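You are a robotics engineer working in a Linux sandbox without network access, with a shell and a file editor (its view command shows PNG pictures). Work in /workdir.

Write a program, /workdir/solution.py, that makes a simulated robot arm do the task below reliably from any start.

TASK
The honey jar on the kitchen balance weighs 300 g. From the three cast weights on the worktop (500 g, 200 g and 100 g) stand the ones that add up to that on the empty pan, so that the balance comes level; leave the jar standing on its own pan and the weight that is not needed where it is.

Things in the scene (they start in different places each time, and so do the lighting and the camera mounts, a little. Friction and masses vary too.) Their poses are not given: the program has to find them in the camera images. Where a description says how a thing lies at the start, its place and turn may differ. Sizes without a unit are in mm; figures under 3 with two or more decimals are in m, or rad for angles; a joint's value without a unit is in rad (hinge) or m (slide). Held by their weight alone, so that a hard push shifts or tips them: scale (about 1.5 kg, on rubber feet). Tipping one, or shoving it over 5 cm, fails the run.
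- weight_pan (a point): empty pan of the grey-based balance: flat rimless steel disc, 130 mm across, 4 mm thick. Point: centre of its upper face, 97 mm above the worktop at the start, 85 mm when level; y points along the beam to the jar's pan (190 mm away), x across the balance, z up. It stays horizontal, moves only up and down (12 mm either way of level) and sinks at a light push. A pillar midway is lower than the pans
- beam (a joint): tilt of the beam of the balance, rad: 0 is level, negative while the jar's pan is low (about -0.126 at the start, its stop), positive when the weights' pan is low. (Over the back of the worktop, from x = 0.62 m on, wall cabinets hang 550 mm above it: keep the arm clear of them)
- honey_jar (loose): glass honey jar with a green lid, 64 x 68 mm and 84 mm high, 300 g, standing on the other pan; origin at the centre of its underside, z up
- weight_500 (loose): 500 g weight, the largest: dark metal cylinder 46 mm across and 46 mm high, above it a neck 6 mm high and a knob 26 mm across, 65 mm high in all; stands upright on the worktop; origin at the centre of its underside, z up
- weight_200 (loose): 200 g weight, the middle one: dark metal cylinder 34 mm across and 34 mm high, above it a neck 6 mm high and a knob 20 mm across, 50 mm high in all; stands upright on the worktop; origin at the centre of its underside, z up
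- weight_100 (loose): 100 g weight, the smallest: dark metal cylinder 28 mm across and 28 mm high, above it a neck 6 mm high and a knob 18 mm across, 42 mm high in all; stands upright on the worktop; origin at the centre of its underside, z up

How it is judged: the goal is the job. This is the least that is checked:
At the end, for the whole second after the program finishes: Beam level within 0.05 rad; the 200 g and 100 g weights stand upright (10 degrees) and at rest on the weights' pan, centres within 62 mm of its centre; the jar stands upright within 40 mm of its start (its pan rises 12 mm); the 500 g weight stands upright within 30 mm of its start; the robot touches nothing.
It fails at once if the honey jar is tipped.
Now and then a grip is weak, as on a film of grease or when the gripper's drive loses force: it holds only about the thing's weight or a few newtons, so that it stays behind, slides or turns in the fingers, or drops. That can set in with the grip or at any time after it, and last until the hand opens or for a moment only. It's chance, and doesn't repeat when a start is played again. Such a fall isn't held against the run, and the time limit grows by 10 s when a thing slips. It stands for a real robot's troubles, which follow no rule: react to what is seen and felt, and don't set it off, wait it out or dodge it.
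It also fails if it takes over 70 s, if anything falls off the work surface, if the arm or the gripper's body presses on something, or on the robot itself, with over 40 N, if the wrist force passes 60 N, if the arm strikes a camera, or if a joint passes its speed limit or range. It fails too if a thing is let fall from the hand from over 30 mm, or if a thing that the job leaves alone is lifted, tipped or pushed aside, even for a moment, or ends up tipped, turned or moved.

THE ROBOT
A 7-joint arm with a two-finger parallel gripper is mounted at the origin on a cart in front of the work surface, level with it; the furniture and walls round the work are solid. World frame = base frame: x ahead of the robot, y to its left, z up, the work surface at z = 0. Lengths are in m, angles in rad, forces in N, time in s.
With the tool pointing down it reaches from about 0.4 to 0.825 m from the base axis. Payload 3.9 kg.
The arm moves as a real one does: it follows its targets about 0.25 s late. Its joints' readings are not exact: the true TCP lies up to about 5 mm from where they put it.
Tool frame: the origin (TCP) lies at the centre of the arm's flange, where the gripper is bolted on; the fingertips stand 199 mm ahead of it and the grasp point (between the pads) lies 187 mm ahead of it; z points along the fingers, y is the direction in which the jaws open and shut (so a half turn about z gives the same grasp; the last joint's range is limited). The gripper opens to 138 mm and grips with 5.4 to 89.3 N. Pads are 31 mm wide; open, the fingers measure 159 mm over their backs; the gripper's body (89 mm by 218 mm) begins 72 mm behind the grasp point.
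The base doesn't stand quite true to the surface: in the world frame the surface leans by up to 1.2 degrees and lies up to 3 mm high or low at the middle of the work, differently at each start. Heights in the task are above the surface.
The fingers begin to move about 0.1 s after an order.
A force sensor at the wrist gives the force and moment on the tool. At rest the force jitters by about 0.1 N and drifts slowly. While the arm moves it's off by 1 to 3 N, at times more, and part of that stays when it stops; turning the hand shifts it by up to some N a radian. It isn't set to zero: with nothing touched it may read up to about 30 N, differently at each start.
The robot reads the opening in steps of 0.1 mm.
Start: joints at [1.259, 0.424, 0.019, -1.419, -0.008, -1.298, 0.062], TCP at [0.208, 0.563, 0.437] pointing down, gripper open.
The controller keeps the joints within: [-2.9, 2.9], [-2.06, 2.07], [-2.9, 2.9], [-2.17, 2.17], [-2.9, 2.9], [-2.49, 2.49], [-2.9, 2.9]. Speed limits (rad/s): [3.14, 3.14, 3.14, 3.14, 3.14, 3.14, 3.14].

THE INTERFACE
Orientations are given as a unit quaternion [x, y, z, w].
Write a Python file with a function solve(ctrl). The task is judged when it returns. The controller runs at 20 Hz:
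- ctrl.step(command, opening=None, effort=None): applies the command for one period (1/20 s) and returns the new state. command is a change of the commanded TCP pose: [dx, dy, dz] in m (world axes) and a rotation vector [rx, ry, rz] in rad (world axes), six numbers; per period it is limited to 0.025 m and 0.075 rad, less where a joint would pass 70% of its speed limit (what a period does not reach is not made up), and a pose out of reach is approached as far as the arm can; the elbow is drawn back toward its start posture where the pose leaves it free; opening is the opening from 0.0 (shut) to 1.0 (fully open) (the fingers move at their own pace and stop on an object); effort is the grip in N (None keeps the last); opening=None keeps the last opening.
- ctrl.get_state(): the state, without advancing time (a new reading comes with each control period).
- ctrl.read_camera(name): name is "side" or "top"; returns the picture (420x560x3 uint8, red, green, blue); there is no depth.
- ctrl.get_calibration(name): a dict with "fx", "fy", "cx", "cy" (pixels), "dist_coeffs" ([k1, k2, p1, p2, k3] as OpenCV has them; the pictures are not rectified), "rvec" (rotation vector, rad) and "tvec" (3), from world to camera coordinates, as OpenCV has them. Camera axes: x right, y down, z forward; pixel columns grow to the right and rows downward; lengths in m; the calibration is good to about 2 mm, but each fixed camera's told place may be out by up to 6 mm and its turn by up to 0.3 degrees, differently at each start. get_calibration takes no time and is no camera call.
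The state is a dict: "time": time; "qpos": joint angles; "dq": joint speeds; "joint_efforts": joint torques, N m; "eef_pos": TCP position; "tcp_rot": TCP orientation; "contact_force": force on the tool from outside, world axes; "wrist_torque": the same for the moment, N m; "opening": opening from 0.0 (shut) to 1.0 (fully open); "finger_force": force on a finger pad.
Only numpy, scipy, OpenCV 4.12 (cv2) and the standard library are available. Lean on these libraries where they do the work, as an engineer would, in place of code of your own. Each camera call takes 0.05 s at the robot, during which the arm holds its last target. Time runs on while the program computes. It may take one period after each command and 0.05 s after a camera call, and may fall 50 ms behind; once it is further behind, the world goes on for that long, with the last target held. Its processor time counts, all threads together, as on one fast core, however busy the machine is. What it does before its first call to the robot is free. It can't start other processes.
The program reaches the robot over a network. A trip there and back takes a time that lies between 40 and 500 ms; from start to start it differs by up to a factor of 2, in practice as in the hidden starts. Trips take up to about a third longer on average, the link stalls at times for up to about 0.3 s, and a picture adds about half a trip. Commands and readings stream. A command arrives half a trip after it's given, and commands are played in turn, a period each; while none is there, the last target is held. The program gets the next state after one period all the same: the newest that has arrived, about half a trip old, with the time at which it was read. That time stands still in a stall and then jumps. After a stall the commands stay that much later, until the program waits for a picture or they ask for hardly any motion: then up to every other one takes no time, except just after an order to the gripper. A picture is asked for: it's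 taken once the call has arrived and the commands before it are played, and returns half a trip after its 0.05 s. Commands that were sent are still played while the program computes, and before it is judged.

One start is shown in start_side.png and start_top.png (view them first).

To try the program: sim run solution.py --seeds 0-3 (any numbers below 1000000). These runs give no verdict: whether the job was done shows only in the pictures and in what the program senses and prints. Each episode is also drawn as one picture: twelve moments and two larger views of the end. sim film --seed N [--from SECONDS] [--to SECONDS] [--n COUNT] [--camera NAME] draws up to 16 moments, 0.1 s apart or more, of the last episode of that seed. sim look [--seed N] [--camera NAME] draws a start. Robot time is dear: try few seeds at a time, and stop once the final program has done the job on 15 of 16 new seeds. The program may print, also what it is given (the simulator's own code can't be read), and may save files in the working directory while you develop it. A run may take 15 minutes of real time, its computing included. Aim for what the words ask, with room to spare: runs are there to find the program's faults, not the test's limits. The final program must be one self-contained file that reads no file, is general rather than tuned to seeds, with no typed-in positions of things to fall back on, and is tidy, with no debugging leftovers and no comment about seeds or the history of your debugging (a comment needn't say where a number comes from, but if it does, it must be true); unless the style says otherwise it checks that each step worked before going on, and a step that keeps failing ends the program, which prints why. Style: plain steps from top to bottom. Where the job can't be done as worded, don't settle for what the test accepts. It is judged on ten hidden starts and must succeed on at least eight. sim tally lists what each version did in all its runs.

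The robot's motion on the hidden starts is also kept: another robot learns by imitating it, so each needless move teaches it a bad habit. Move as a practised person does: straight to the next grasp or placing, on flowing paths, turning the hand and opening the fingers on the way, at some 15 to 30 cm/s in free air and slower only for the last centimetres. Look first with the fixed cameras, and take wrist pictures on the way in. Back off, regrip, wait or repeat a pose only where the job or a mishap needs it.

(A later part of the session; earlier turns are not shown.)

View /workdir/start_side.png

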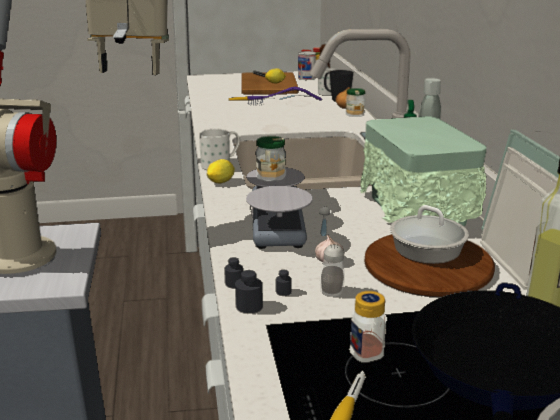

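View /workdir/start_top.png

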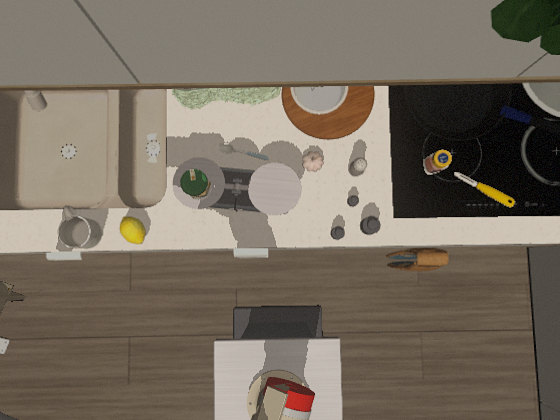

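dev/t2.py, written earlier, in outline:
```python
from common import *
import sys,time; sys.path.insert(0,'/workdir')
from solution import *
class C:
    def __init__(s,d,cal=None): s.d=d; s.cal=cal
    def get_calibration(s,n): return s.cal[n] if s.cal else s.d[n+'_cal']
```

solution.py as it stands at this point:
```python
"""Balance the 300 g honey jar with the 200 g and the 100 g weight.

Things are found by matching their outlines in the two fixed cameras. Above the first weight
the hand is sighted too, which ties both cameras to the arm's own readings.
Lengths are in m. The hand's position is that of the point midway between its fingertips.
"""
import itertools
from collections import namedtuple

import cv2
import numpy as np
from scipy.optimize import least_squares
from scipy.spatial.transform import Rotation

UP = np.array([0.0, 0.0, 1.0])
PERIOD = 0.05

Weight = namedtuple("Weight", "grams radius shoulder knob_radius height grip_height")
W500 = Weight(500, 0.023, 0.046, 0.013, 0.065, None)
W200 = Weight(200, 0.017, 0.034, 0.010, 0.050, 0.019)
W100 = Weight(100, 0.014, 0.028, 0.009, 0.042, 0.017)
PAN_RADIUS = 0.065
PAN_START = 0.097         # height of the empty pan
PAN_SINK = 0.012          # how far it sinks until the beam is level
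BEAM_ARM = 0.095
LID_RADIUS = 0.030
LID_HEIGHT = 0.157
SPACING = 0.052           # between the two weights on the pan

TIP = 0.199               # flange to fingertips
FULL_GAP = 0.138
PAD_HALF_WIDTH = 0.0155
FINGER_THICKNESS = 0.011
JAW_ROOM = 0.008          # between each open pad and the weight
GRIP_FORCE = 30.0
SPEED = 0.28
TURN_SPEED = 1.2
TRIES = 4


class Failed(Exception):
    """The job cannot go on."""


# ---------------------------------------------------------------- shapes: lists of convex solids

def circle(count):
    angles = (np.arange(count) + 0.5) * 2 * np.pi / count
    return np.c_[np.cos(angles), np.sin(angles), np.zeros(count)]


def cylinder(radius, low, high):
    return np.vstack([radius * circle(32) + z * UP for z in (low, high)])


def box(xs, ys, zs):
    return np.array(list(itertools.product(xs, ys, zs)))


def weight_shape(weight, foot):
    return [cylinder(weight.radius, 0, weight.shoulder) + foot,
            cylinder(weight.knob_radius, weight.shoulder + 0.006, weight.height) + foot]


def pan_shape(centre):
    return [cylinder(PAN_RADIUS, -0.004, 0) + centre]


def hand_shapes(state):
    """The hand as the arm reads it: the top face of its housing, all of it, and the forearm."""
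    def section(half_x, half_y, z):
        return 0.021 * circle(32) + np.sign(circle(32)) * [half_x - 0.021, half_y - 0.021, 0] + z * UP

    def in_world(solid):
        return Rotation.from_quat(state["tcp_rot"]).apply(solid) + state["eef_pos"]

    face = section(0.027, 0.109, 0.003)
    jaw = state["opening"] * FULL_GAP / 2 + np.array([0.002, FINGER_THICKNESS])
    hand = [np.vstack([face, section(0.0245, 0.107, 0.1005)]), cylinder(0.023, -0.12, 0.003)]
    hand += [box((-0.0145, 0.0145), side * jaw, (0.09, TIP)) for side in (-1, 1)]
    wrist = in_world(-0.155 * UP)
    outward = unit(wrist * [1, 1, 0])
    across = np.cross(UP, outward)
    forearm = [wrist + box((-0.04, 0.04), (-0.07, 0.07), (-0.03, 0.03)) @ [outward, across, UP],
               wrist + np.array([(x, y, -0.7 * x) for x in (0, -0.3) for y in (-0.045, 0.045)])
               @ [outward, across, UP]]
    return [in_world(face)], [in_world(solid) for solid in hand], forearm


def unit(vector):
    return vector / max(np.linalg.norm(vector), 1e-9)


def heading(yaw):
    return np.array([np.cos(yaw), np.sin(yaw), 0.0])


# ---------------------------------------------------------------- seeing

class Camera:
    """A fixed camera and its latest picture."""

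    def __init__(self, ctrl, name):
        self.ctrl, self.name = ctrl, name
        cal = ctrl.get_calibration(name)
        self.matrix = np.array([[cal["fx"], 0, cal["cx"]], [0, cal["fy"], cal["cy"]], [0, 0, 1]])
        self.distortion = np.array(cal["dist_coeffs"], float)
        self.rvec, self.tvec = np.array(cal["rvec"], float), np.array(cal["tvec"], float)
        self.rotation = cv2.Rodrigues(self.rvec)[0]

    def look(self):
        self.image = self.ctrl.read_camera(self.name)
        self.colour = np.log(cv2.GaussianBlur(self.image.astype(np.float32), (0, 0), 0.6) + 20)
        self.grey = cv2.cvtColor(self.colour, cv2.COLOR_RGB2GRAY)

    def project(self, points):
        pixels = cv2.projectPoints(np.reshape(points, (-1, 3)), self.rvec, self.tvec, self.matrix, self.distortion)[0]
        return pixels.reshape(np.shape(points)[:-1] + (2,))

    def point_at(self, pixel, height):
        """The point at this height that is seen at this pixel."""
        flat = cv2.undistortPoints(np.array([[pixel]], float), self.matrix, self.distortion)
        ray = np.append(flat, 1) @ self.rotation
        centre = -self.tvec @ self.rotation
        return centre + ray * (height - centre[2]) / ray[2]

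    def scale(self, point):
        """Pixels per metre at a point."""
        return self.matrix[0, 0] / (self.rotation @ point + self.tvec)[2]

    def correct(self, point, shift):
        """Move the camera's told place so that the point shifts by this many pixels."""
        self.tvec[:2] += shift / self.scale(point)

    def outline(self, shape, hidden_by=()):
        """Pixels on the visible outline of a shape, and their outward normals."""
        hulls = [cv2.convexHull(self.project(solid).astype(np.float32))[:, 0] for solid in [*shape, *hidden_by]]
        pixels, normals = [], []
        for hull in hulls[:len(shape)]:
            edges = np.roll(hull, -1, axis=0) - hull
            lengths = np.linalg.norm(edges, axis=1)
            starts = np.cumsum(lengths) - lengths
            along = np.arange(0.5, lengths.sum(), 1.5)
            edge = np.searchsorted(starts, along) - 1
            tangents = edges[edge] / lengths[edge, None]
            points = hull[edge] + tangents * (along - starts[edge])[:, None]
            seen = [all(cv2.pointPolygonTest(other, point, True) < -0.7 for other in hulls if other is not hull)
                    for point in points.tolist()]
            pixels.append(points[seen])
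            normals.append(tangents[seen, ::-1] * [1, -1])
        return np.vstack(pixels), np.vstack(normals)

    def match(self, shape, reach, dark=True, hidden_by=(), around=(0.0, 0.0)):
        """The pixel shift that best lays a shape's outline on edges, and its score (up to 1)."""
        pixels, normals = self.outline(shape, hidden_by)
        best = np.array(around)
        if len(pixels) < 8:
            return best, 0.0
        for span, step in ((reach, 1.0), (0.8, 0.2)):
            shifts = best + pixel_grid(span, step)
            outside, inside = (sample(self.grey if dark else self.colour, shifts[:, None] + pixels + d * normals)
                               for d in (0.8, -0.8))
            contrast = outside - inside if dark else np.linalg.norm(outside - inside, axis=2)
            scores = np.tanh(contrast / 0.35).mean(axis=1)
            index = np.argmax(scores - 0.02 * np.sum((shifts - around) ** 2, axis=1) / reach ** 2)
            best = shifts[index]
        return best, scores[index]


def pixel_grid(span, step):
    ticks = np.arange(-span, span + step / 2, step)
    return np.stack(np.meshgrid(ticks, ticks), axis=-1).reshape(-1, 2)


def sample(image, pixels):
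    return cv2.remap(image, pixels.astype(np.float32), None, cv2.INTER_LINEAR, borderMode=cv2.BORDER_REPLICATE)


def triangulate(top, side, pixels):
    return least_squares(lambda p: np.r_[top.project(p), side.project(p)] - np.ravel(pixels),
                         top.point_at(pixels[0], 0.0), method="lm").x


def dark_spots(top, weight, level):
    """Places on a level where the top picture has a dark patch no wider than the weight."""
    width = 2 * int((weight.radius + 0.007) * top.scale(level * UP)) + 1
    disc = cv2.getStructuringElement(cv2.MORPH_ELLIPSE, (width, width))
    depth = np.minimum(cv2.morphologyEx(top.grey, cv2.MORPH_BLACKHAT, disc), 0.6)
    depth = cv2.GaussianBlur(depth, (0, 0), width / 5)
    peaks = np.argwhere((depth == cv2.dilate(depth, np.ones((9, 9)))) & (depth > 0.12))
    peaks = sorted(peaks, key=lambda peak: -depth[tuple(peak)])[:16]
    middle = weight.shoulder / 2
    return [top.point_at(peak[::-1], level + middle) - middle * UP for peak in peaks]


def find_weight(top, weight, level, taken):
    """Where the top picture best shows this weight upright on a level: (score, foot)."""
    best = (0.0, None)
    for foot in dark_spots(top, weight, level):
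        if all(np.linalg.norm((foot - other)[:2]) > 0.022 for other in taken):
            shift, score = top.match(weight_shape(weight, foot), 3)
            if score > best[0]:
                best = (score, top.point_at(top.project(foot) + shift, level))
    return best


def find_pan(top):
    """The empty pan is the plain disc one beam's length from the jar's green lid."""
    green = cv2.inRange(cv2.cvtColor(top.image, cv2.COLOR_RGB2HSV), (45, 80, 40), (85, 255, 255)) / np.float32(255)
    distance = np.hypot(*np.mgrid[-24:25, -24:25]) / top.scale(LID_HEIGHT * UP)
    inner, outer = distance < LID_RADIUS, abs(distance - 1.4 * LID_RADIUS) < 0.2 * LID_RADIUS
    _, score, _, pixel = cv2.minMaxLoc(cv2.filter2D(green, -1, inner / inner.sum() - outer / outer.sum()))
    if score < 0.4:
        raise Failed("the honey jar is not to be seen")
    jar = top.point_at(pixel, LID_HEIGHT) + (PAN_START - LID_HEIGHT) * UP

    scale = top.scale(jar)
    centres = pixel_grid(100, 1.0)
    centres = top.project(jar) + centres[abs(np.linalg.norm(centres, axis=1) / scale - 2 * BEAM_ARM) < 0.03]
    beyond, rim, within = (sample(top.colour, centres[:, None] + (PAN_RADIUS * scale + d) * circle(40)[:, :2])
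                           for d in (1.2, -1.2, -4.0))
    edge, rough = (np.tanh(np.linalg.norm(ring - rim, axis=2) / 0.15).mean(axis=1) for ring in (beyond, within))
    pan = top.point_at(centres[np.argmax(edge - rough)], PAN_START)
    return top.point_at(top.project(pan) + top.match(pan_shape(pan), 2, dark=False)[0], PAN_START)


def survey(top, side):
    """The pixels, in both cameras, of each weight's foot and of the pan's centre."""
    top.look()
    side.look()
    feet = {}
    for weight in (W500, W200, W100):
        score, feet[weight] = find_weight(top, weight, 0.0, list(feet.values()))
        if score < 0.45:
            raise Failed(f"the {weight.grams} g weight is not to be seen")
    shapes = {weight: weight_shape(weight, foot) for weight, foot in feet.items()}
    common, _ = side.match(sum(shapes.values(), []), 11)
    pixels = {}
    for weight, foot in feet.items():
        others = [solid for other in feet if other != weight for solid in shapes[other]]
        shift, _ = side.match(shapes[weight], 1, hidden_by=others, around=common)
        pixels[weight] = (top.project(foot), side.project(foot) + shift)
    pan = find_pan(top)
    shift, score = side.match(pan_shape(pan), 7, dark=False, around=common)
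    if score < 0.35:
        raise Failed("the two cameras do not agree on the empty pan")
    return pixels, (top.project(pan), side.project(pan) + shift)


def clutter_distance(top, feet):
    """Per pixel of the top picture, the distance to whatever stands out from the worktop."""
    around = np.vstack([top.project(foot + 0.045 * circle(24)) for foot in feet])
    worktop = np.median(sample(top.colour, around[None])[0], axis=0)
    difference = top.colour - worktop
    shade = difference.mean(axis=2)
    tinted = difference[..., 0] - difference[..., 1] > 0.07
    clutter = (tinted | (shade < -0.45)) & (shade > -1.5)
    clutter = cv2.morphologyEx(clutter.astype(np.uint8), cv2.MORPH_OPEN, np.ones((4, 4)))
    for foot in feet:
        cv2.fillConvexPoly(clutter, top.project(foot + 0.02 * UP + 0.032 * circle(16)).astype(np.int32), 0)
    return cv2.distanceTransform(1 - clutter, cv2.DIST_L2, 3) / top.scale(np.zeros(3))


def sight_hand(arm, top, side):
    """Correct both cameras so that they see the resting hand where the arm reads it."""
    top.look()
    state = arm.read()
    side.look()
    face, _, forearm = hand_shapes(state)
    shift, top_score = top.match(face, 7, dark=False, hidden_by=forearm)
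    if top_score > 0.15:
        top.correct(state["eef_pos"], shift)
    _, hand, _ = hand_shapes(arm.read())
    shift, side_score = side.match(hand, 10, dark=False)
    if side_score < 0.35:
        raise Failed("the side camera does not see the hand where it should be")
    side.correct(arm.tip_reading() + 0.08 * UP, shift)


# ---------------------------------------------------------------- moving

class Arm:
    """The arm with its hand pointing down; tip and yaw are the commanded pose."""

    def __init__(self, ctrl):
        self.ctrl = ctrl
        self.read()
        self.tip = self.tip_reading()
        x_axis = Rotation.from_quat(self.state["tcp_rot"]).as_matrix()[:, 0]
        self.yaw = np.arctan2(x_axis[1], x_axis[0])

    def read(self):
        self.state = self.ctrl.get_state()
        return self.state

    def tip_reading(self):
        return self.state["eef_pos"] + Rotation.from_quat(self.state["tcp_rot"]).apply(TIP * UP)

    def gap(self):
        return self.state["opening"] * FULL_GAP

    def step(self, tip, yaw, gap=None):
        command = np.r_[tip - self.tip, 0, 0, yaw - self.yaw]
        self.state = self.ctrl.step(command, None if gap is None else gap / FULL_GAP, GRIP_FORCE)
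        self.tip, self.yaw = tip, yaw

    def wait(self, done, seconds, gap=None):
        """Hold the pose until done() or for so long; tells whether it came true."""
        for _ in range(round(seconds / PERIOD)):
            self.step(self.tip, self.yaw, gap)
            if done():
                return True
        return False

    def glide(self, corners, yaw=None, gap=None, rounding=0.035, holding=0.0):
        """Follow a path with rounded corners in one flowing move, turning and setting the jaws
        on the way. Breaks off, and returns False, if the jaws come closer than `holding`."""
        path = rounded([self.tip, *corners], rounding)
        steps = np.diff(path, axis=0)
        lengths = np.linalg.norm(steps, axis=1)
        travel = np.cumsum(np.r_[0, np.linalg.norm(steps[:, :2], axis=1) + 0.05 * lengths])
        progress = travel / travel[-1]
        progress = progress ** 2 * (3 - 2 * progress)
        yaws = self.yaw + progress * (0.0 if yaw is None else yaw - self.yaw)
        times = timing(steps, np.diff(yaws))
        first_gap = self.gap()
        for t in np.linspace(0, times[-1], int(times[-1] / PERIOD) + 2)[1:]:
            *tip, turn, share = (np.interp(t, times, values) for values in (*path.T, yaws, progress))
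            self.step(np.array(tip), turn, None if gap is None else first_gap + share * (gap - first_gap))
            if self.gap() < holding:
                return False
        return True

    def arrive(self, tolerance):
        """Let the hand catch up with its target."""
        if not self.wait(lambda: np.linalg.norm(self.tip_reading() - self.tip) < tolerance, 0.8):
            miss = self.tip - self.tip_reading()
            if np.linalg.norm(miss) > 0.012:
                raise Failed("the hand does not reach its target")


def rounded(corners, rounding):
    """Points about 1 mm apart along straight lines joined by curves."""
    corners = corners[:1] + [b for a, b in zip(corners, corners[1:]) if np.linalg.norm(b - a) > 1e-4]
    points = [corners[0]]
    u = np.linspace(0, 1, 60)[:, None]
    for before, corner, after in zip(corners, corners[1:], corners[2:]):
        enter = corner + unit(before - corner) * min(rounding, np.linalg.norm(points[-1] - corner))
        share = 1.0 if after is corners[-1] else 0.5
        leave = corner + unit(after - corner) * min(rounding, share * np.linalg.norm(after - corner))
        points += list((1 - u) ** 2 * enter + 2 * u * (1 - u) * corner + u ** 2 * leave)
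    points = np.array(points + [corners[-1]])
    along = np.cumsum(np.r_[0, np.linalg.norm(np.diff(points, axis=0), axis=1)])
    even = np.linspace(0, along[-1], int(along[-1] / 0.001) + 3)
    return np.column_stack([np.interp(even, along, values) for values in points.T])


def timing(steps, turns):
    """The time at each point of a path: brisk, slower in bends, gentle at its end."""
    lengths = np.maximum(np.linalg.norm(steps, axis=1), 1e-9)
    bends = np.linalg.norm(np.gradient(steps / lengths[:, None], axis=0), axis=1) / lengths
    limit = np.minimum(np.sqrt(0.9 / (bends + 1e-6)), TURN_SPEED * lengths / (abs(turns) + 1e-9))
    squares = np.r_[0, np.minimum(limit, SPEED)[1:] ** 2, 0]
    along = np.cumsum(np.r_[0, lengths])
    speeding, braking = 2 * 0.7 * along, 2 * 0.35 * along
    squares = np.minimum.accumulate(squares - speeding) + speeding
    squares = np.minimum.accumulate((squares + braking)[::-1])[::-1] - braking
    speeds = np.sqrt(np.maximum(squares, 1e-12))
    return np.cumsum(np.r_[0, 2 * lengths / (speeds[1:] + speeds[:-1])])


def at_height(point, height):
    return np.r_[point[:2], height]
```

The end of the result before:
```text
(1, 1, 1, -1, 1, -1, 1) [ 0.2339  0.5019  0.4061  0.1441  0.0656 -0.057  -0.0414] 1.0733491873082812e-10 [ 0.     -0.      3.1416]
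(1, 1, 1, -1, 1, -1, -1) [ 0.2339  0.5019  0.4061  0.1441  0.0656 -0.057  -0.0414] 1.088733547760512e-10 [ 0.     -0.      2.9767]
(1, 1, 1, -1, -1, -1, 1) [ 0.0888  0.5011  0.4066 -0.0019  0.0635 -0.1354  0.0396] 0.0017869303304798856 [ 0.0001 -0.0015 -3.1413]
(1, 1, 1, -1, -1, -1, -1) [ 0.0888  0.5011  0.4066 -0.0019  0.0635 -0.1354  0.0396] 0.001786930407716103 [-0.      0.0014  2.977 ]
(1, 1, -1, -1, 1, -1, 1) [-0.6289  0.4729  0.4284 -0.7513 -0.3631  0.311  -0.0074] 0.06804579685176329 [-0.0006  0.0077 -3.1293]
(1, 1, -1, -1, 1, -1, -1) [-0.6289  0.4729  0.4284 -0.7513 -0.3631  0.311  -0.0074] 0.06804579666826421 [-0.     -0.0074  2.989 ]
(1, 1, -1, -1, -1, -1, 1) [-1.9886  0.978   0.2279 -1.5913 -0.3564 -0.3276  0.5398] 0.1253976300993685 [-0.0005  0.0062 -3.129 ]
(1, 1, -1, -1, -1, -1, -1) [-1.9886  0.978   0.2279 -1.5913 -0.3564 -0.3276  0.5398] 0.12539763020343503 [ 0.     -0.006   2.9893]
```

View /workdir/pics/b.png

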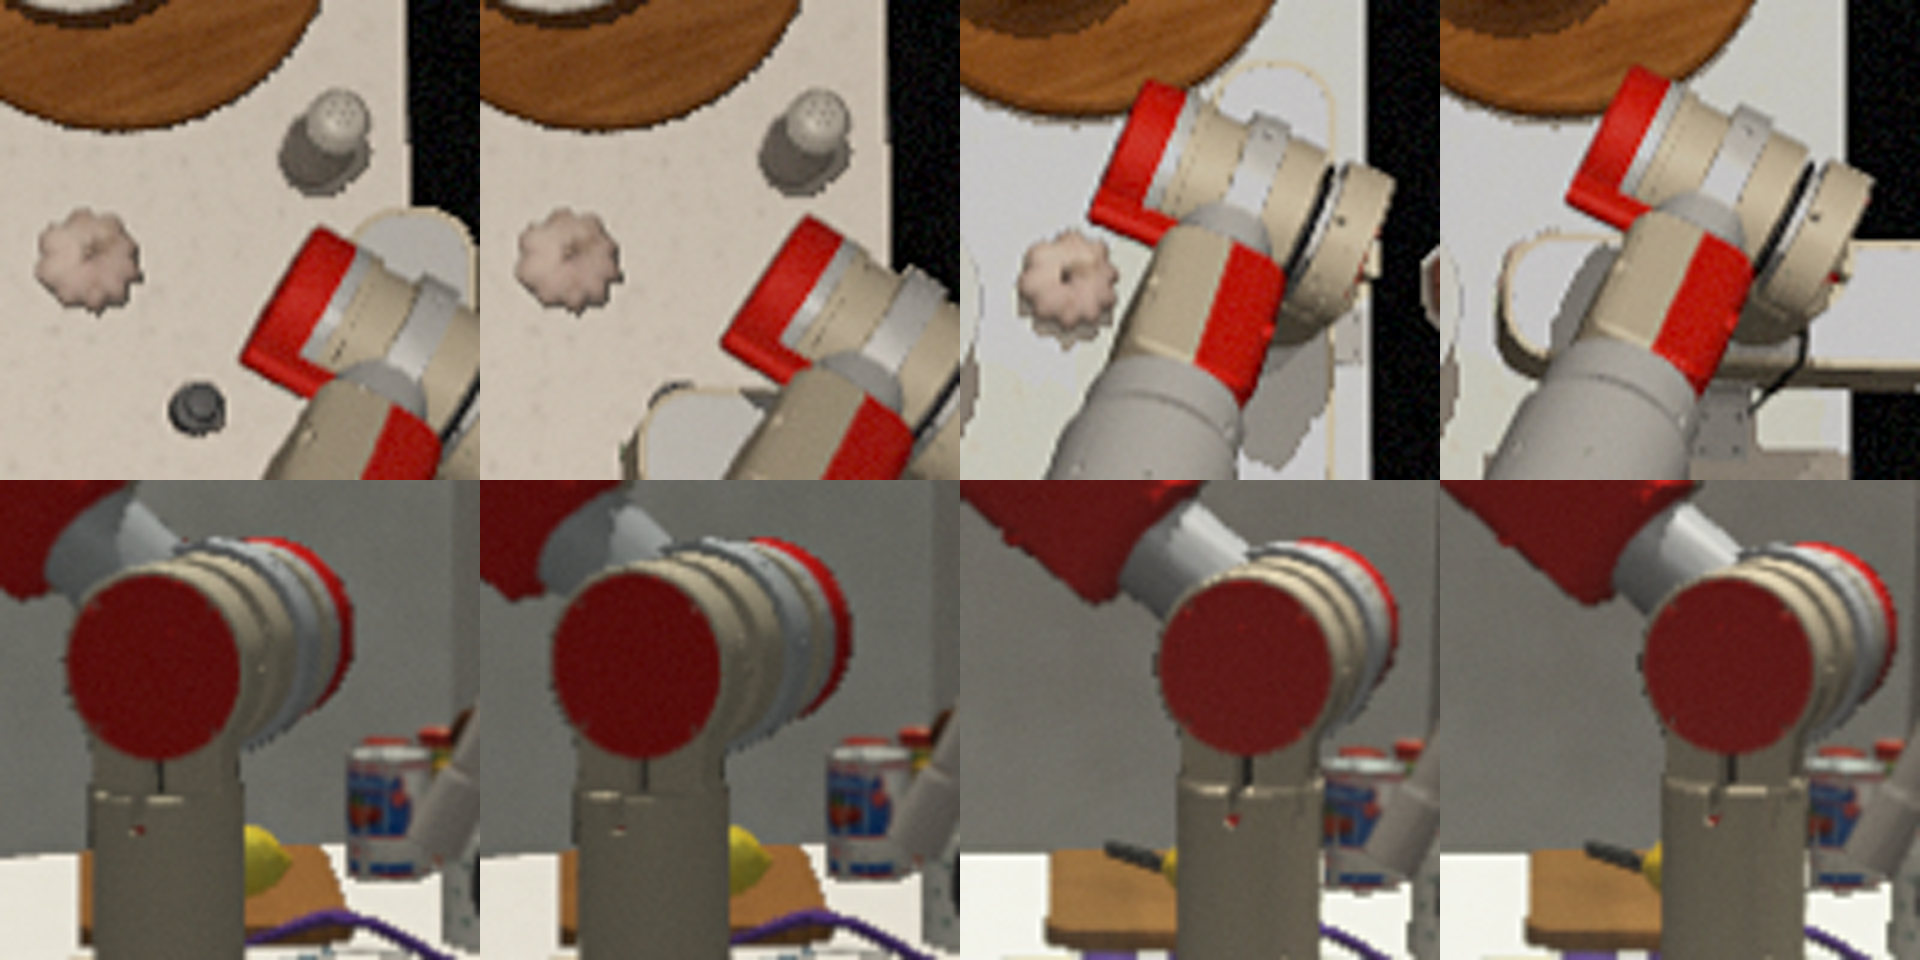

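```bash
cd /workdir; cat > dev/f.py <<'E'
from t2 import *
np.set_printoptions(precision=4,suppress=True,linewidth=200)
E=[pickle.load(open(f,'rb')) for f in sorted(glob.glob('/workdir/ex/*.pkl'))]
def shapes(p,st):
    R=Rotation.from_quat(st['tcp_rot']);q=st['qpos']
    face=p[2]*circle(32)+np.sign(circle(32))*[p[0]-p[2],p[1]-p[2],0]+p[3]*UP
    R6=R*Rotation.from_euler('z',np.pi-q[6]); w=st['eef_pos']+R.apply([0,0,-.1441])
    wr=R6.apply(cylinder(p[4],p[5],p[6])[:,[0,2,1]])+w
    R5=R6*Rotation.from_euler('y',q[5])
    fore=R5.apply(cylinder(.042,-.3,-.025)+[0,.0414,0])+w
    return [R.apply(face)+st['eef_pos'],wr],[fore,R6.apply(cylinder(.03,0,.144))+w]
V=[]
for j,e in enumerate(E):
  for s in e['shots'][1:]:
    c=C(s,e['cal']);top=Camera(c,'top');top.look();V.append((j,top,s['state']))
def ev(v,so,hid,sh):
    p,n=v.outline(so,hid); return np.tanh(np.linalg.norm(sample(v.colour,(p+sh+.8*n)[None])-sample(v.colour,(p+sh-.8*n)[None]),axis=2)/.6).mean()
def sc(par): return -np.mean([ev(v,*shapes(par,st),par[7+2*j:9+2*j]*500) for j,v,st in V])
for init in ([1/500,-.5/500,-.5/500,-1/500],):
 par=np.array([.027,.109,.021,.003,.031,-.02,.103]+init);best=sc(par)
 for stp in (.004,.002,.001,.0005):
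  for it in range(3):
    for i in [6,5,4,7,8,9,10,0,1,2]:
      for sg in (1,-1):
        while True:
          q=par.copy();q[i]+=sg*stp;s=sc(q)
          if s<best:best,par=s,q
          else:break
  print(par[:7],par[7:]*500,best)
B=[]
for j,top,st in V:
    so,hid=shapes(par,st);a=top.match(so,7,False,hid);print(*a,*top.match(so[:1],2,False,hid+so[1:],a[0]),*top.match(so[1:],2,False,hid,a[0]))
    im=z(top.image,300,440,110,290,2.7)
    for q in top.outline(so,hid)[0]+a[0]: cv2.circle(im,tuple(np.round((q-[300,110]+0.5)*2.7-0.5).astype(int)),1,(0,255,0),-1)
    for q in top.outline(hid)[0]+a[0]: cv2.circle(im,tuple(np.round((q-[300,110]+0.5)*2.7-0.5).astype(int)),0,(255,0,0),-1)
    B.append(im)
cv2.imwrite('/workdir/pics/b.png',np.vstack([np.hstack(B[:5]),np.hstack(B[5:])]))
E
OMP_NUM_THREADS=1 python3 dev/f.py
```

View /workdir/pics/b.png

```text
[ 0.027  0.109  0.017  0.003  0.031 -0.012  0.091] [ 1.  -0.5 -0.5 -1. ] -0.63212097
[ 0.029  0.109  0.021  0.003  0.029 -0.01   0.093] [ 1.  -0.5  0.5 -2. ] -0.6587062
[ 0.029  0.109  0.022  0.003  0.03  -0.009  0.092] [ 1.   0.  -0.5 -2. ] -0.67891777
[ 0.0285  0.1095  0.0225  0.003   0.0305 -0.0095  0.092 ] [ 0.75 -0.25 -0.25 -2.  ] -0.68440956
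[ 0.8 -0.4] 0.8103727 [ 0.6 -0.2] 0.72664183 [ 0.2 -0.8] 0.84043545
[ 1.  -0.2] 0.9438257 [ 1.2 -0.2] 0.9997502 [ 0.8 -0.2] 0.84426075
[0.8 0.2] 0.84661233 [1.  0.2] 0.8355506 [1.6 0.4] 0.872383
[0.6 0.2] 0.75494397 [0.6 0.4] 0.7150645 [1.4 0.4] 0.8842417
[ 0.4 -0.2] 0.82951176 [0.4 0.4] 0.7753566 [ 0.4 -0.4] 0.8429467
[-0.2 -2.6] 0.61425626 [-0.2 -3.2] 0.42721272 [-0. -2.] 0.7903679
[ 0.2 -1.6] 0.8451488 [ 1.4 -2.4] 0.92368835 [-0.6 -1.8] 0.7690111
[-0.  -1.6] 0.82312113 [ 0.2 -0.6] 0.862469 [-0.  -1.6] 0.7861004
[-0.4 -1.6] 0.8075327 [-0.4 -1.2] 0.8684216 [-0.4 -2. ] 0.78092194
[-0.6 -2. ] 0.63993853 [-0.6 -2. ] 0.46974614 [-0.4 -1.8] 0.79315567
```

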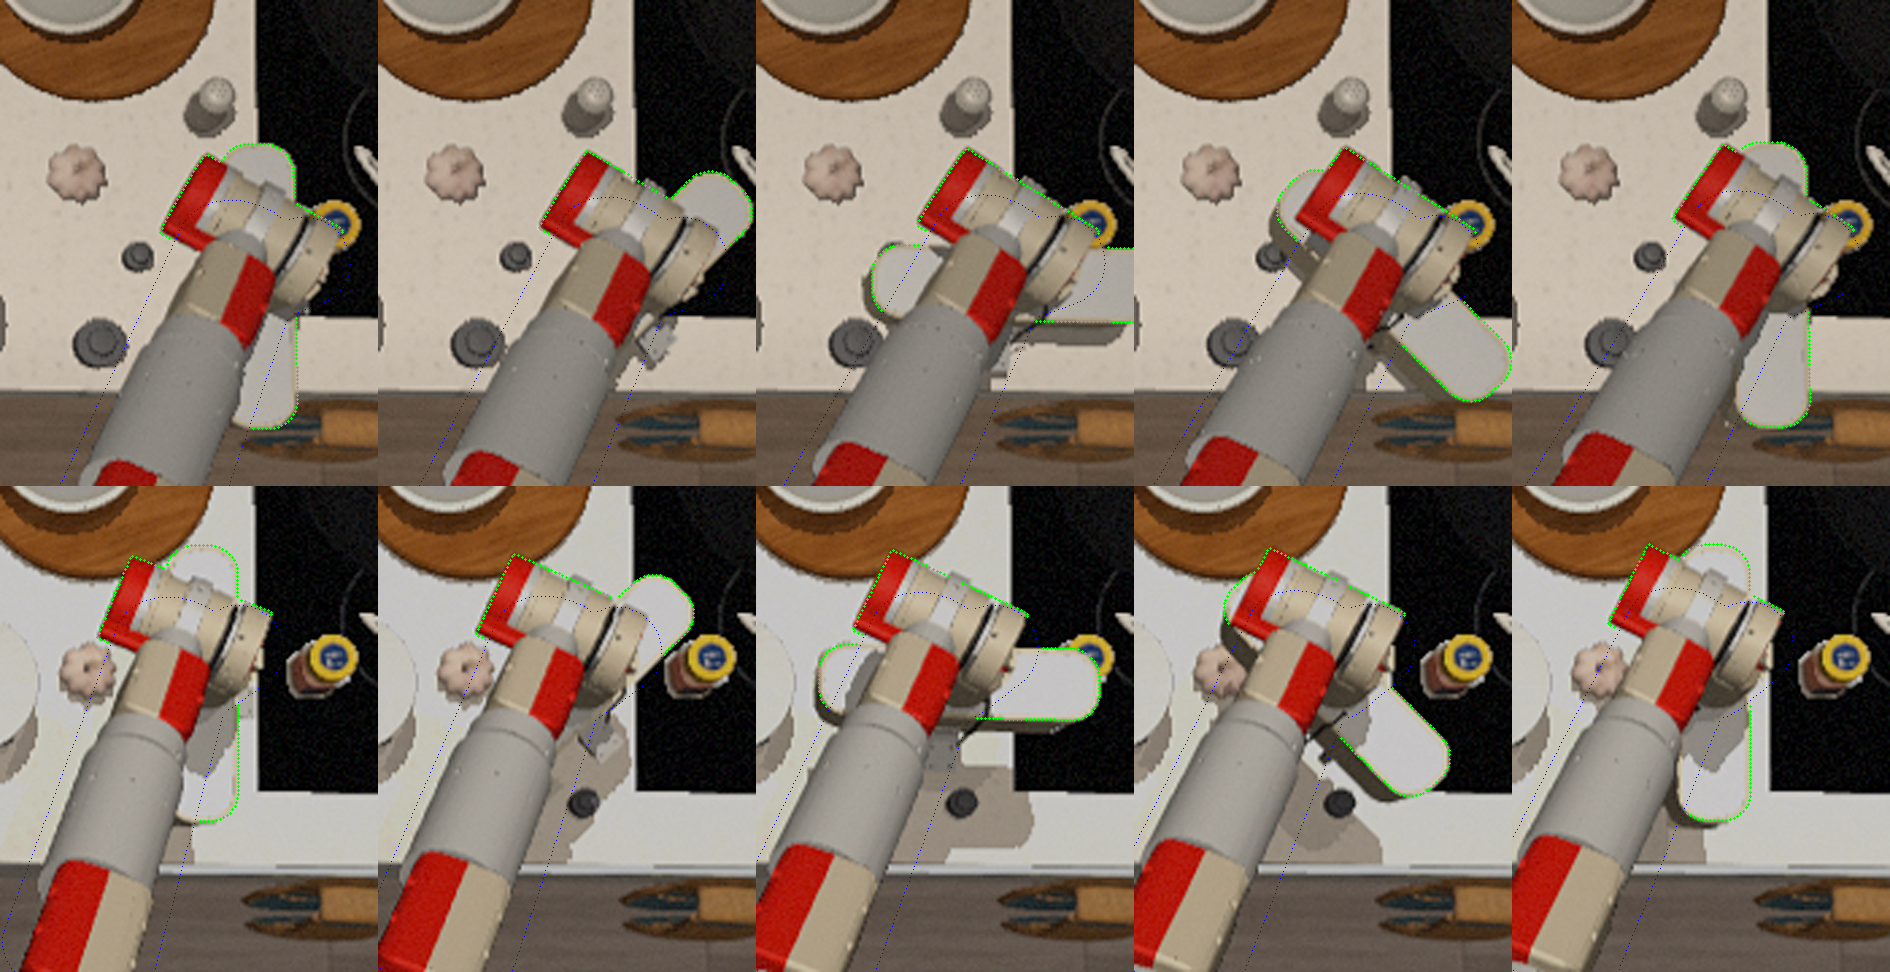

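```bash
cd /workdir; python3 - <<'E'
import re
s=open('solution.py').read()
def sub(name,new):
    global s
    m=re.search(r'^def %s\(.*?(?=^\n\n)'%name,s,re.S|re.M); s=s[:m.start()]+new.lstrip('\n')+s[m.end():]
sub('pan_shape','''
def pan_shape(centre):
    return [PAN_RADIUS * circle(48) + centre]
''')
sub('hand_shapes','''
def hand_shapes(state):
    """Where the arm's readings put what the side camera sees of the hand, what the top camera
    sees of hand and wrist, and the links that hide the rest from above."""
    def section(half_x, half_y, z):
        return 0.022 * circle(32) + np.sign(circle(32)) * [half_x - 0.022, half_y - 0.022, 0] + z * UP

    tool, flange = Rotation.from_quat(state["tcp_rot"]), state["eef_pos"]
    face = section(0.028, 0.109, 0.003)
    jaw = state["opening"] * FULL_GAP / 2 + np.array([0.002, FINGER_THICKNESS])
    hand = [np.vstack([face, section(0.0245, 0.107, 0.1005)]), cylinder(0.023, -0.12, 0.003)]
    hand += [box((-0.0145, 0.0145), side * jaw, (0.09, TIP)) for side in (-1, 1)]
    wrist = flange + tool.apply(-WRIST * UP)
    last_link = tool * Rotation.from_euler("z", np.pi - state["qpos"][6])
    forearm = last_link * Rotation.from_euler("y", state["qpos"][5])
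    from_side = [flange + tool.apply(solid) for solid in hand]
    from_top = [flange + tool.apply(face), wrist + last_link.apply(cylinder(0.0305, -0.0095, 0.092)[:, [0, 2, 1]])]
    links = [wrist + last_link.apply(cylinder(0.03, 0, WRIST)),
             wrist + forearm.apply(cylinder(0.042, -0.3, -0.025) + [0, 0.0414, 0])]
    return from_side, from_top, links
''')
sub('dark_spots','''
def dark_spots(top, weight, level):
    """Places on a level where the top picture has a dark disc of the weight's size on a light ground."""
    radius = weight.radius * top.scale(level * UP)
    light = cv2.blur(cv2.cvtColor(top.image, cv2.COLOR_RGB2GRAY).astype(np.float32), (2, 2))
    score = 0
    for direction in circle(16)[:, :2]:
        outer, inner = (np.roll(light, np.round(r * direction).astype(int), (0, 1))
                        for r in (radius + 3, radius - 2))
        score = score + np.clip(outer - np.maximum(inner, light), -40, 40) / 16
    score = cv2.GaussianBlur(score, (0, 0), 1.5)
    peaks = np.argwhere((score == cv2.dilate(score, np.ones((9, 9)))) & (score > 12))
    peaks = sorted(peaks, key=lambda peak: -score[tuple(peak)])[:10]
    middle = weight.shoulder / 2
    return [top.point_at(peak[::-1], level + middle) - middle * UP for peak in peaks]
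''')
sub('sight_hand','''
def sight_hand(arm, top, side):
    """Correct both cameras so that they see the resting hand where the arm reads it."""
    top.look()
    state = arm.read()
    side.look()
    _, from_top, links = hand_shapes(state)
    from_side, _, _ = hand_shapes(arm.read())
    top_shift, top_score = top.match(from_top, 9, dark=False, hidden_by=links)
    side_shift, side_score = side.match(from_side, 11, dark=False)
    if min(top_score, side_score) < 0.35:
        raise Failed("the cameras do not see the hand where it should be")
    top.correct(state["eef_pos"] + 0.05 * UP, top_shift)
    side.correct(arm.state["eef_pos"] - 0.08 * UP, side_shift)
    arm.tip = arm.tip_reading()
''')
s=s.replace('''TIP = 0.199               # flange to fingertips
''','''TIP = 0.199               # flange to fingertips
WRIST = 0.1441            # flange to the wrist's axis
''')
s+='''

# ---------------------------------------------------------------- the steps of the job

class Scene:
    """Where the weights and the pan are; pan is its centre while the jar outweighs it."""

    def __init__(self, top, side, pixels, pan_pixels):
        self.feet = {weight: triangulate(top, side, pair) for weight, pair in pixels.items()}
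        self.pan = triangulate(top, side, pan_pixels)
        self.worktop = np.mean([foot[2] for foot in self.feet.values()])

    def on_pan(self, weight):
        return self.feet[weight][2] > self.pan[2] - 0.04

    def others(self, weight):
        return {other: foot for other, foot in self.feet.items() if other != weight}


def open_gap(weight):
    return 2 * (weight.radius + JAW_ROOM)


def grasp_yaw(scene, weight, top, clutter, liked):
    """The turn of the hand nearest the liked one that leaves room round the fingers."""
    foot = scene.feet[weight]
    back = open_gap(weight) / 2 + FINGER_THICKNESS
    fingers = box((-PAD_HALF_WIDTH, 0, PAD_HALF_WIDTH), (-back, back), (0.02,))
    overhangs = np.vstack([box((-0.062,), (-0.015, 0.015), (0,)), box((-0.02, 0.02), (-back - 0.03, back + 0.03), (0,))])

    def room(points, centre, radius):
        return np.linalg.norm((points - centre)[:, :2], axis=1).min() - radius

    def cost(yaw):
        low, high = (foot + Rotation.from_euler("z", yaw).apply(points) for points in (fingers, overhangs))
        rooms = [room(low, place, other.radius) for other, place in scene.others(weight).items()]
        total = abs(yaw - liked)
        if not scene.on_pan(weight):
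            rooms.append(room(low, scene.pan, PAN_RADIUS))
            total += 30 * max(0, 0.005 - room(high, scene.pan, PAN_RADIUS))
            total += 120 * max(0, 0.015 - sample(clutter, top.project(low)[None]).min())
        return total + sum(6e4 * max(0, 0.018 - free) ** 2 for free in rooms)

    return min(np.radians(np.arange(-90, 106, 5)), key=cost)


def hover_over(arm, foot, yaw, gap):
    """From the start, swing round the base and over the jar to rest just above the pan's height."""
    above = at_height(foot, 0.19)
    middle = (arm.tip + above) / 2
    middle[:2] *= max(1.0, 0.45 / np.linalg.norm(middle[:2]))
    arm.glide([middle, above, at_height(foot, PAN_START + 0.015)], yaw, gap, rounding=0.3)
    arm.wait(lambda: np.abs(arm.state["dq"]).max() < 0.04, 1.0)


def hang(arm, weight):
    """How far the weight's underside is below the fingertips, or None if it is not in the hand."""
    if abs(arm.gap() - 2 * weight.radius) < 0.003:
        return weight.grip_height
    if abs(arm.gap() - 2 * weight.knob_radius) < 0.003:
        return weight.shoulder + 0.006
    return None


def grasp(arm, scene, weight, yaw):
    """Come down round the weight and close on it."""
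    goal = scene.feet[weight] + weight.grip_height * UP
    if np.linalg.norm((goal - arm.tip)[:2]) < 0.025 and abs(yaw - arm.yaw) < 0.05:
        corners = [at_height(goal, max(arm.tip[2] - 0.02, goal[2] + 0.03)), goal]
    else:
        height = max(arm.tip[2], scene.pan[2] + W200.height + 0.012)
        corners = [at_height(arm.tip, height), at_height(goal, height), goal]
    arm.glide(corners, yaw, open_gap(weight), rounding=0.05)
    arm.arrive(0.003)
    arm.wait(lambda: arm.gap() < 2 * weight.radius + 0.002, 1.0, gap=0.0)
    arm.wait(lambda: arm.state["finger_force"] > 0.6 * GRIP_FORCE, 0.3)


def spot_on_pan(scene, weight, yaw):
    """Where the weight is to stand, and the hand's turn there. The two weights stand side by side
    along the pads, the small one toward where it comes from; with both on, the beam is level."""
    if weight == W200:
        along = heading(yaw)
        along *= np.sign(along @ (scene.feet[W100] - scene.pan)) or 1.0
        return scene.pan - 0.45 * SPACING * along - 0.001 * UP
    away = unit((scene.pan - scene.feet[W200]) * [1, 1, 0])
    return at_height(scene.feet[W200] + SPACING * away, scene.pan[2] - PAN_SINK + 0.001)


def carry(arm, scene, weight, spot, yaw):
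    """Take the weight over the pan's rim and set it on the spot; False if it is lost on the way."""
    for _ in range(2):
        below = hang(arm, weight)
        if below is None:
            return False
        floor = scene.pan[2] + 0.028
        for other, foot in scene.others(weight).items():
            way = np.linspace(arm.tip, spot, 50)
            if scene.on_pan(other) and np.linalg.norm((way - foot)[:, :2], axis=1).min() < SPACING - 0.008:
                floor = foot[2] + other.height + 0.008
        height = max(floor + below, arm.tip[2])
        corners = [at_height(arm.tip, height), at_height(spot, height), spot + below * UP]
        if arm.glide(corners, yaw, rounding=0.045, holding=arm.gap() - 0.003):
            arm.arrive(0.002)
            return True
        arm.wait(lambda: False, 0.3)
    return False


def let_go(arm, scene, weight):
    """Open the jaws and draw the fingers up clear of the weights."""
    gap = open_gap(weight)
    if not arm.wait(lambda: arm.gap() > gap - 0.008, 1.0, gap):
        raise Failed("the jaws do not open")
    arm.glide([at_height(arm.tip, scene.pan[2] + W200.height + 0.014)])


def seen_standing(side, weight, foot, reach):
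    """Whether the side picture shows the weight upright within so many pixels of this place."""
    shift, score = side.match(weight_shape(weight, foot), reach + 2)
    print("DBG seen", weight.grams, shift, score)
    return score > 0.35 and np.abs(shift).max() <= reach


def find_again(arm, scene, weight, top, side):
    """Swing out of the cameras' way and look where the weight has come to stand."""
    height = scene.pan[2] + W200.height + 0.014
    aside = 0.5 * heading(min(np.arctan2(foot[1], foot[0]) for foot in scene.feet.values()) - 0.45)
    arm.glide([at_height(arm.tip, max(height, arm.tip[2])), at_height(aside, height)], gap=open_gap(weight))
    arm.arrive(0.02)
    top.look()
    side.look()
    found = []
    for level in (scene.worktop, scene.pan[2], scene.pan[2] - PAN_SINK):
        score, foot = find_weight(top, weight, level, scene.others(weight).values())
        if score > 0.5 and (np.linalg.norm((foot - scene.pan)[:2]) < PAN_RADIUS) == (level != scene.worktop):
            found.append((side.match(weight_shape(weight, foot), 3)[1], foot))
    score, foot = max(found, key=lambda pair: pair[0], default=(0.0, None))
    print("DBG found", found)
    if score < 0.35:
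        raise Failed(f"the {weight.grams} g weight fell and is not seen standing on the worktop or the pan")
    scene.feet[weight] = foot


def beam_tilt(side, scene):
    """The beam's tilt, from the height of the pan in the side picture."""
    level = scene.pan - PAN_SINK * UP
    weights = [solid for weight in (W200, W100) for solid in weight_shape(weight, scene.feet[weight])]
    shift, score = side.match(pan_shape(level), 8, dark=False, hidden_by=weights)
    print("DBG pan", shift, score)
    return shift[1] / (side.project(level - BEAM_ARM * UP) - side.project(level))[1]


def balance(ctrl):
    # Find the weights and the pan, and plan the two grasps.
    top, side = Camera(ctrl, "top"), Camera(ctrl, "side")
    pixels = survey(top, side)
    scene = Scene(top, side, *pixels)
    clutter = clutter_distance(top, list(scene.feet.values()))
    yaws = {W200: grasp_yaw(scene, W200, top, clutter, 0.0)}
    yaws[W100] = grasp_yaw(scene, W100, top, clutter, yaws[W200])

    # Go above the first weight, sight the hand there, and place everything anew from that.
    arm = Arm(ctrl)
    hover_over(arm, scene.feet[W200], yaws[W200], open_gap(W200))
    print("DBG", scene.feet.values(), scene.pan, np.degrees(list(yaws.values())))
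    sight_hand(arm, top, side)
    scene = Scene(top, side, *pixels)
    print("DBG", scene.feet.values(), scene.pan)

    # Stand each weight on the pan; after a slip, find it and take it again.
    for weight in (W200, W100):
        yaw = yaws[weight]
        for _ in range(TRIES):
            grasp(arm, scene, weight, yaw)
            spot = spot_on_pan(scene, weight, yaws[W100])
            if weight == W100:
                line = spot - scene.feet[W200]
                yaw += (np.arctan2(line[1], line[0]) - yaw + np.pi / 2) % np.pi - np.pi / 2
            if carry(arm, scene, weight, spot, yaw):
                let_go(arm, scene, weight)
                side.look()
                if seen_standing(side, weight, spot, 4):
                    scene.feet[weight] = spot
                    break
            else:
                print(f"the {weight.grams} g weight slipped")
                side.look()
                if seen_standing(side, weight, scene.feet[weight], 1.5):
                    yaw = arm.yaw
                    arm.wait(lambda: arm.gap() > 2 * weight.radius, 1.0, open_gap(weight))
                    continue
            find_again(arm, scene, weight, top, side)
            if scene.on_pan(weight) and np.linalg.norm((scene.feet[weight] - scene.pan)[:2]) < 0.045:
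                break
            yaw = grasp_yaw(scene, weight, top, clutter, arm.yaw)
        else:
            raise Failed(f"the {weight.grams} g weight is not on the pan after {TRIES} tries")

    # See that the beam has come level.
    for _ in range(6):
        tilt = beam_tilt(side, scene)
        if abs(tilt) < 0.035:
            print(f"both weights stand on the pan; beam at {tilt:+.3f} rad")
            return
        arm.wait(lambda: False, 0.5)
        side.look()
    raise Failed(f"the beam stays at {tilt:+.3f} rad")


def solve(ctrl):
    try:
        balance(ctrl)
    except Failed as reason:
        print(f"stopped: {reason}")
'''
open('solution.py','w').write(s)
t=open('dev/t2.py').read(); t=t[:t.index('  A=[]')]; t=t.replace(",pan,[",",pan,'%.4f'%(pan[2]-np.mean([f[2] for f in feet.values()])),[")
open('dev/t2.py','w').write(t)
E
OMP_NUM_THREADS=1 python3 dev/t2.py
cat > dev/wrap.py <<'E'

import pickle as _pk, time as _tm
np.set_printoptions(precision=4,suppress=True,linewidth=200)
_solve=solve
class _Rec:
    def __init__(s,c): s.c=c; s.log=[]; s.shots=[]; s.cal={n:c.get_calibration(n) for n in('top','side')}
    def step(s,cmd,o=None,e=None):
        if HOOK: o=HOOK(s,o)
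        st=s.c.step(cmd,o,e); s.log.append((np.array(cmd),o,st)); return st
    def get_state(s): return s.c.get_state()
    def get_calibration(s,n): return s.c.get_calibration(n)
    def read_camera(s,n):
        im=s.c.read_camera(n); s.shots.append((n,im,s.c.get_state())); return im
HOOK=None
def solve(ctrl):
    r=_Rec(ctrl)
    try: _solve(r)
    finally:
        for n in('top','side'): r.read_camera(n)
        _pk.dump(dict(log=r.log,shots=r.shots,cal=r.cal),open('/workdir/runs/%d.pkl'%_tm.time_ns(),'wb'))
E
mkdir -p runs
```

```text
0 0.16 [ 0.423 -0.149 -0.002] [ 0.444 -0.242 -0.003] [ 0.507 -0.187 -0.002] [0.444 0.021 0.1  ] 0.1020 [0.87, 0.9, 0.91] [0.61, 0.49, 0.68]
1 0.13 [ 0.443 -0.131 -0.008] [ 0.541 -0.162 -0.009] [ 0.425 -0.262 -0.007] [0.513 0.015 0.089] 0.0971 [0.85, 0.88, 0.87] [0.48, 0.58, 0.63]
2 0.13 [ 0.451 -0.25  -0.006] [ 0.454 -0.126 -0.008] [ 0.546 -0.249 -0.005] [0.508 0.023 0.09 ] 0.0962 [0.89, 0.89, 0.9] [0.6, 0.48, 0.73]
3 0.13 [ 0.427 -0.24  -0.001] [ 0.441 -0.103 -0.002] [ 0.495 -0.208 -0.001] [0.496 0.006 0.1  ] 0.1014 [0.84, 0.75, 0.89] [0.63, 0.64, 0.82]
4 0.14 [ 0.429 -0.249  0.   ] [ 0.519 -0.212 -0.001] [ 0.465 -0.159 -0.001] [0.47  0.043 0.098] 0.0979 [0.86, 0.87, 0.86] [0.51, 0.53, 0.69]
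5 0.13 [ 0.515 -0.186 -0.001] [ 0.419 -0.224 -0.002] [ 0.468 -0.139 -0.001] [0.504 0.046 0.102] 0.1035 [0.88, 0.87, 0.89] [0.5, 0.56, 0.66]
6 0.13 [ 0.44  -0.068  0.007] [ 0.425 -0.157  0.007] [ 0.474 -0.236  0.006] [0.455 0.055 0.104] 0.0969 [0.77, 0.79, 0.81] [0.32, 0.43, 0.61]
7 0.14 [ 0.455 -0.139 -0.002] [ 0.463 -0.222 -0.001] [ 0.562 -0.235 -0.001] [0.525 0.043 0.1  ] 0.1014 [0.88, 0.9, 0.92] [0.58, 0.54, 0.72]
8 0.13 [ 0.437 -0.171 -0.005] [ 0.494 -0.222 -0.005] [ 0.423 -0.239 -0.003] [ 0.545 -0.01   0.091] 0.0958 [0.89, 0.89, 0.88] [0.55, 0.54, 0.74]
9 0.13 [ 0.427 -0.158 -0.   ] [ 0.498 -0.2   -0.001] [ 0.437 -0.249  0.001] [ 0.539 -0.02   0.096] 0.0966 [0.86, 0.9, 0.9] [0.37, 0.64, 0.7]
10 0.13 [ 0.45  -0.145  0.005] [ 0.468 -0.232  0.004] [ 0.575 -0.178  0.004] [ 0.485 -0.005  0.103] 0.0984 [0.77, 0.83, 0.85] [0.45, 0.47, 0.54]
11 0.14 [ 0.537 -0.156  0.003] [ 0.473 -0.228  0.003] [ 0.408 -0.171  0.002] [ 0.485 -0.036  0.098] 0.0955 [0.89, 0.89, 0.83] [0.4, 0.5, 0.78]
12 0.14 [ 0.428 -0.157 -0.   ] [ 0.519 -0.15   0.001] [ 0.408 -0.274 -0.   ] [0.46  0.064 0.095] 0.0954 [0.86, 0.87, 0.89] [0.51, 0.55, 0.67]
13 0.13 [ 0.441 -0.235  0.   ] [ 0.435 -0.128 -0.001] [ 0.53  -0.22  -0.001] [ 0.486 -0.022  0.099] 0.0993 [0.81, 0.79, 0.84] [0.56, 0.43, 0.52]
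14 0.13 [ 0.552 -0.232 -0.006] [ 0.479 -0.23  -0.006] [ 0.453 -0.107 -0.007] [ 0.523 -0.005  0.089] 0.0955 [0.86, 0.87, 0.9] [0.49, 0.55, 0.74]
15 0.12 [ 0.527 -0.136  0.003] [ 0.452 -0.139  0.003] [ 0.477 -0.201  0.003] [ 0.457 -0.042  0.098] 0.0954 [0.89, 0.88, 0.9] [0.38, 0.51, 0.68]
16 0.12 [ 0.456 -0.147 -0.008] [ 0.488 -0.226 -0.009] [ 0.418 -0.201 -0.009] [0.443 0.029 0.092] 0.1010 [0.73, 0.76, 0.78] [0.42, 0.46, 0.51]
17 0.12 [ 0.419 -0.155 -0.009] [ 0.558 -0.214 -0.008] [ 0.429 -0.233 -0.009] [0.453 0.023 0.092] 0.1001 [0.81, 0.83, 0.87] [0.42, 0.47, 0.57]
18 0.12 [ 0.425 -0.126  0.002] [ 0.556 -0.239  0.003] [ 0.467 -0.19   0.003] [0.47  0.042 0.103] 0.1001 [0.9, 0.89, 0.9] [0.59, 0.53, 0.83]
19 0.12 [ 0.432 -0.104 -0.007] [ 0.523 -0.202 -0.007] [ 0.433 -0.251 -0.008] [ 0.457 -0.008  0.093] 0.1007 [0.84, 0.89, 0.89] [0.59, 0.52, 0.66]
```

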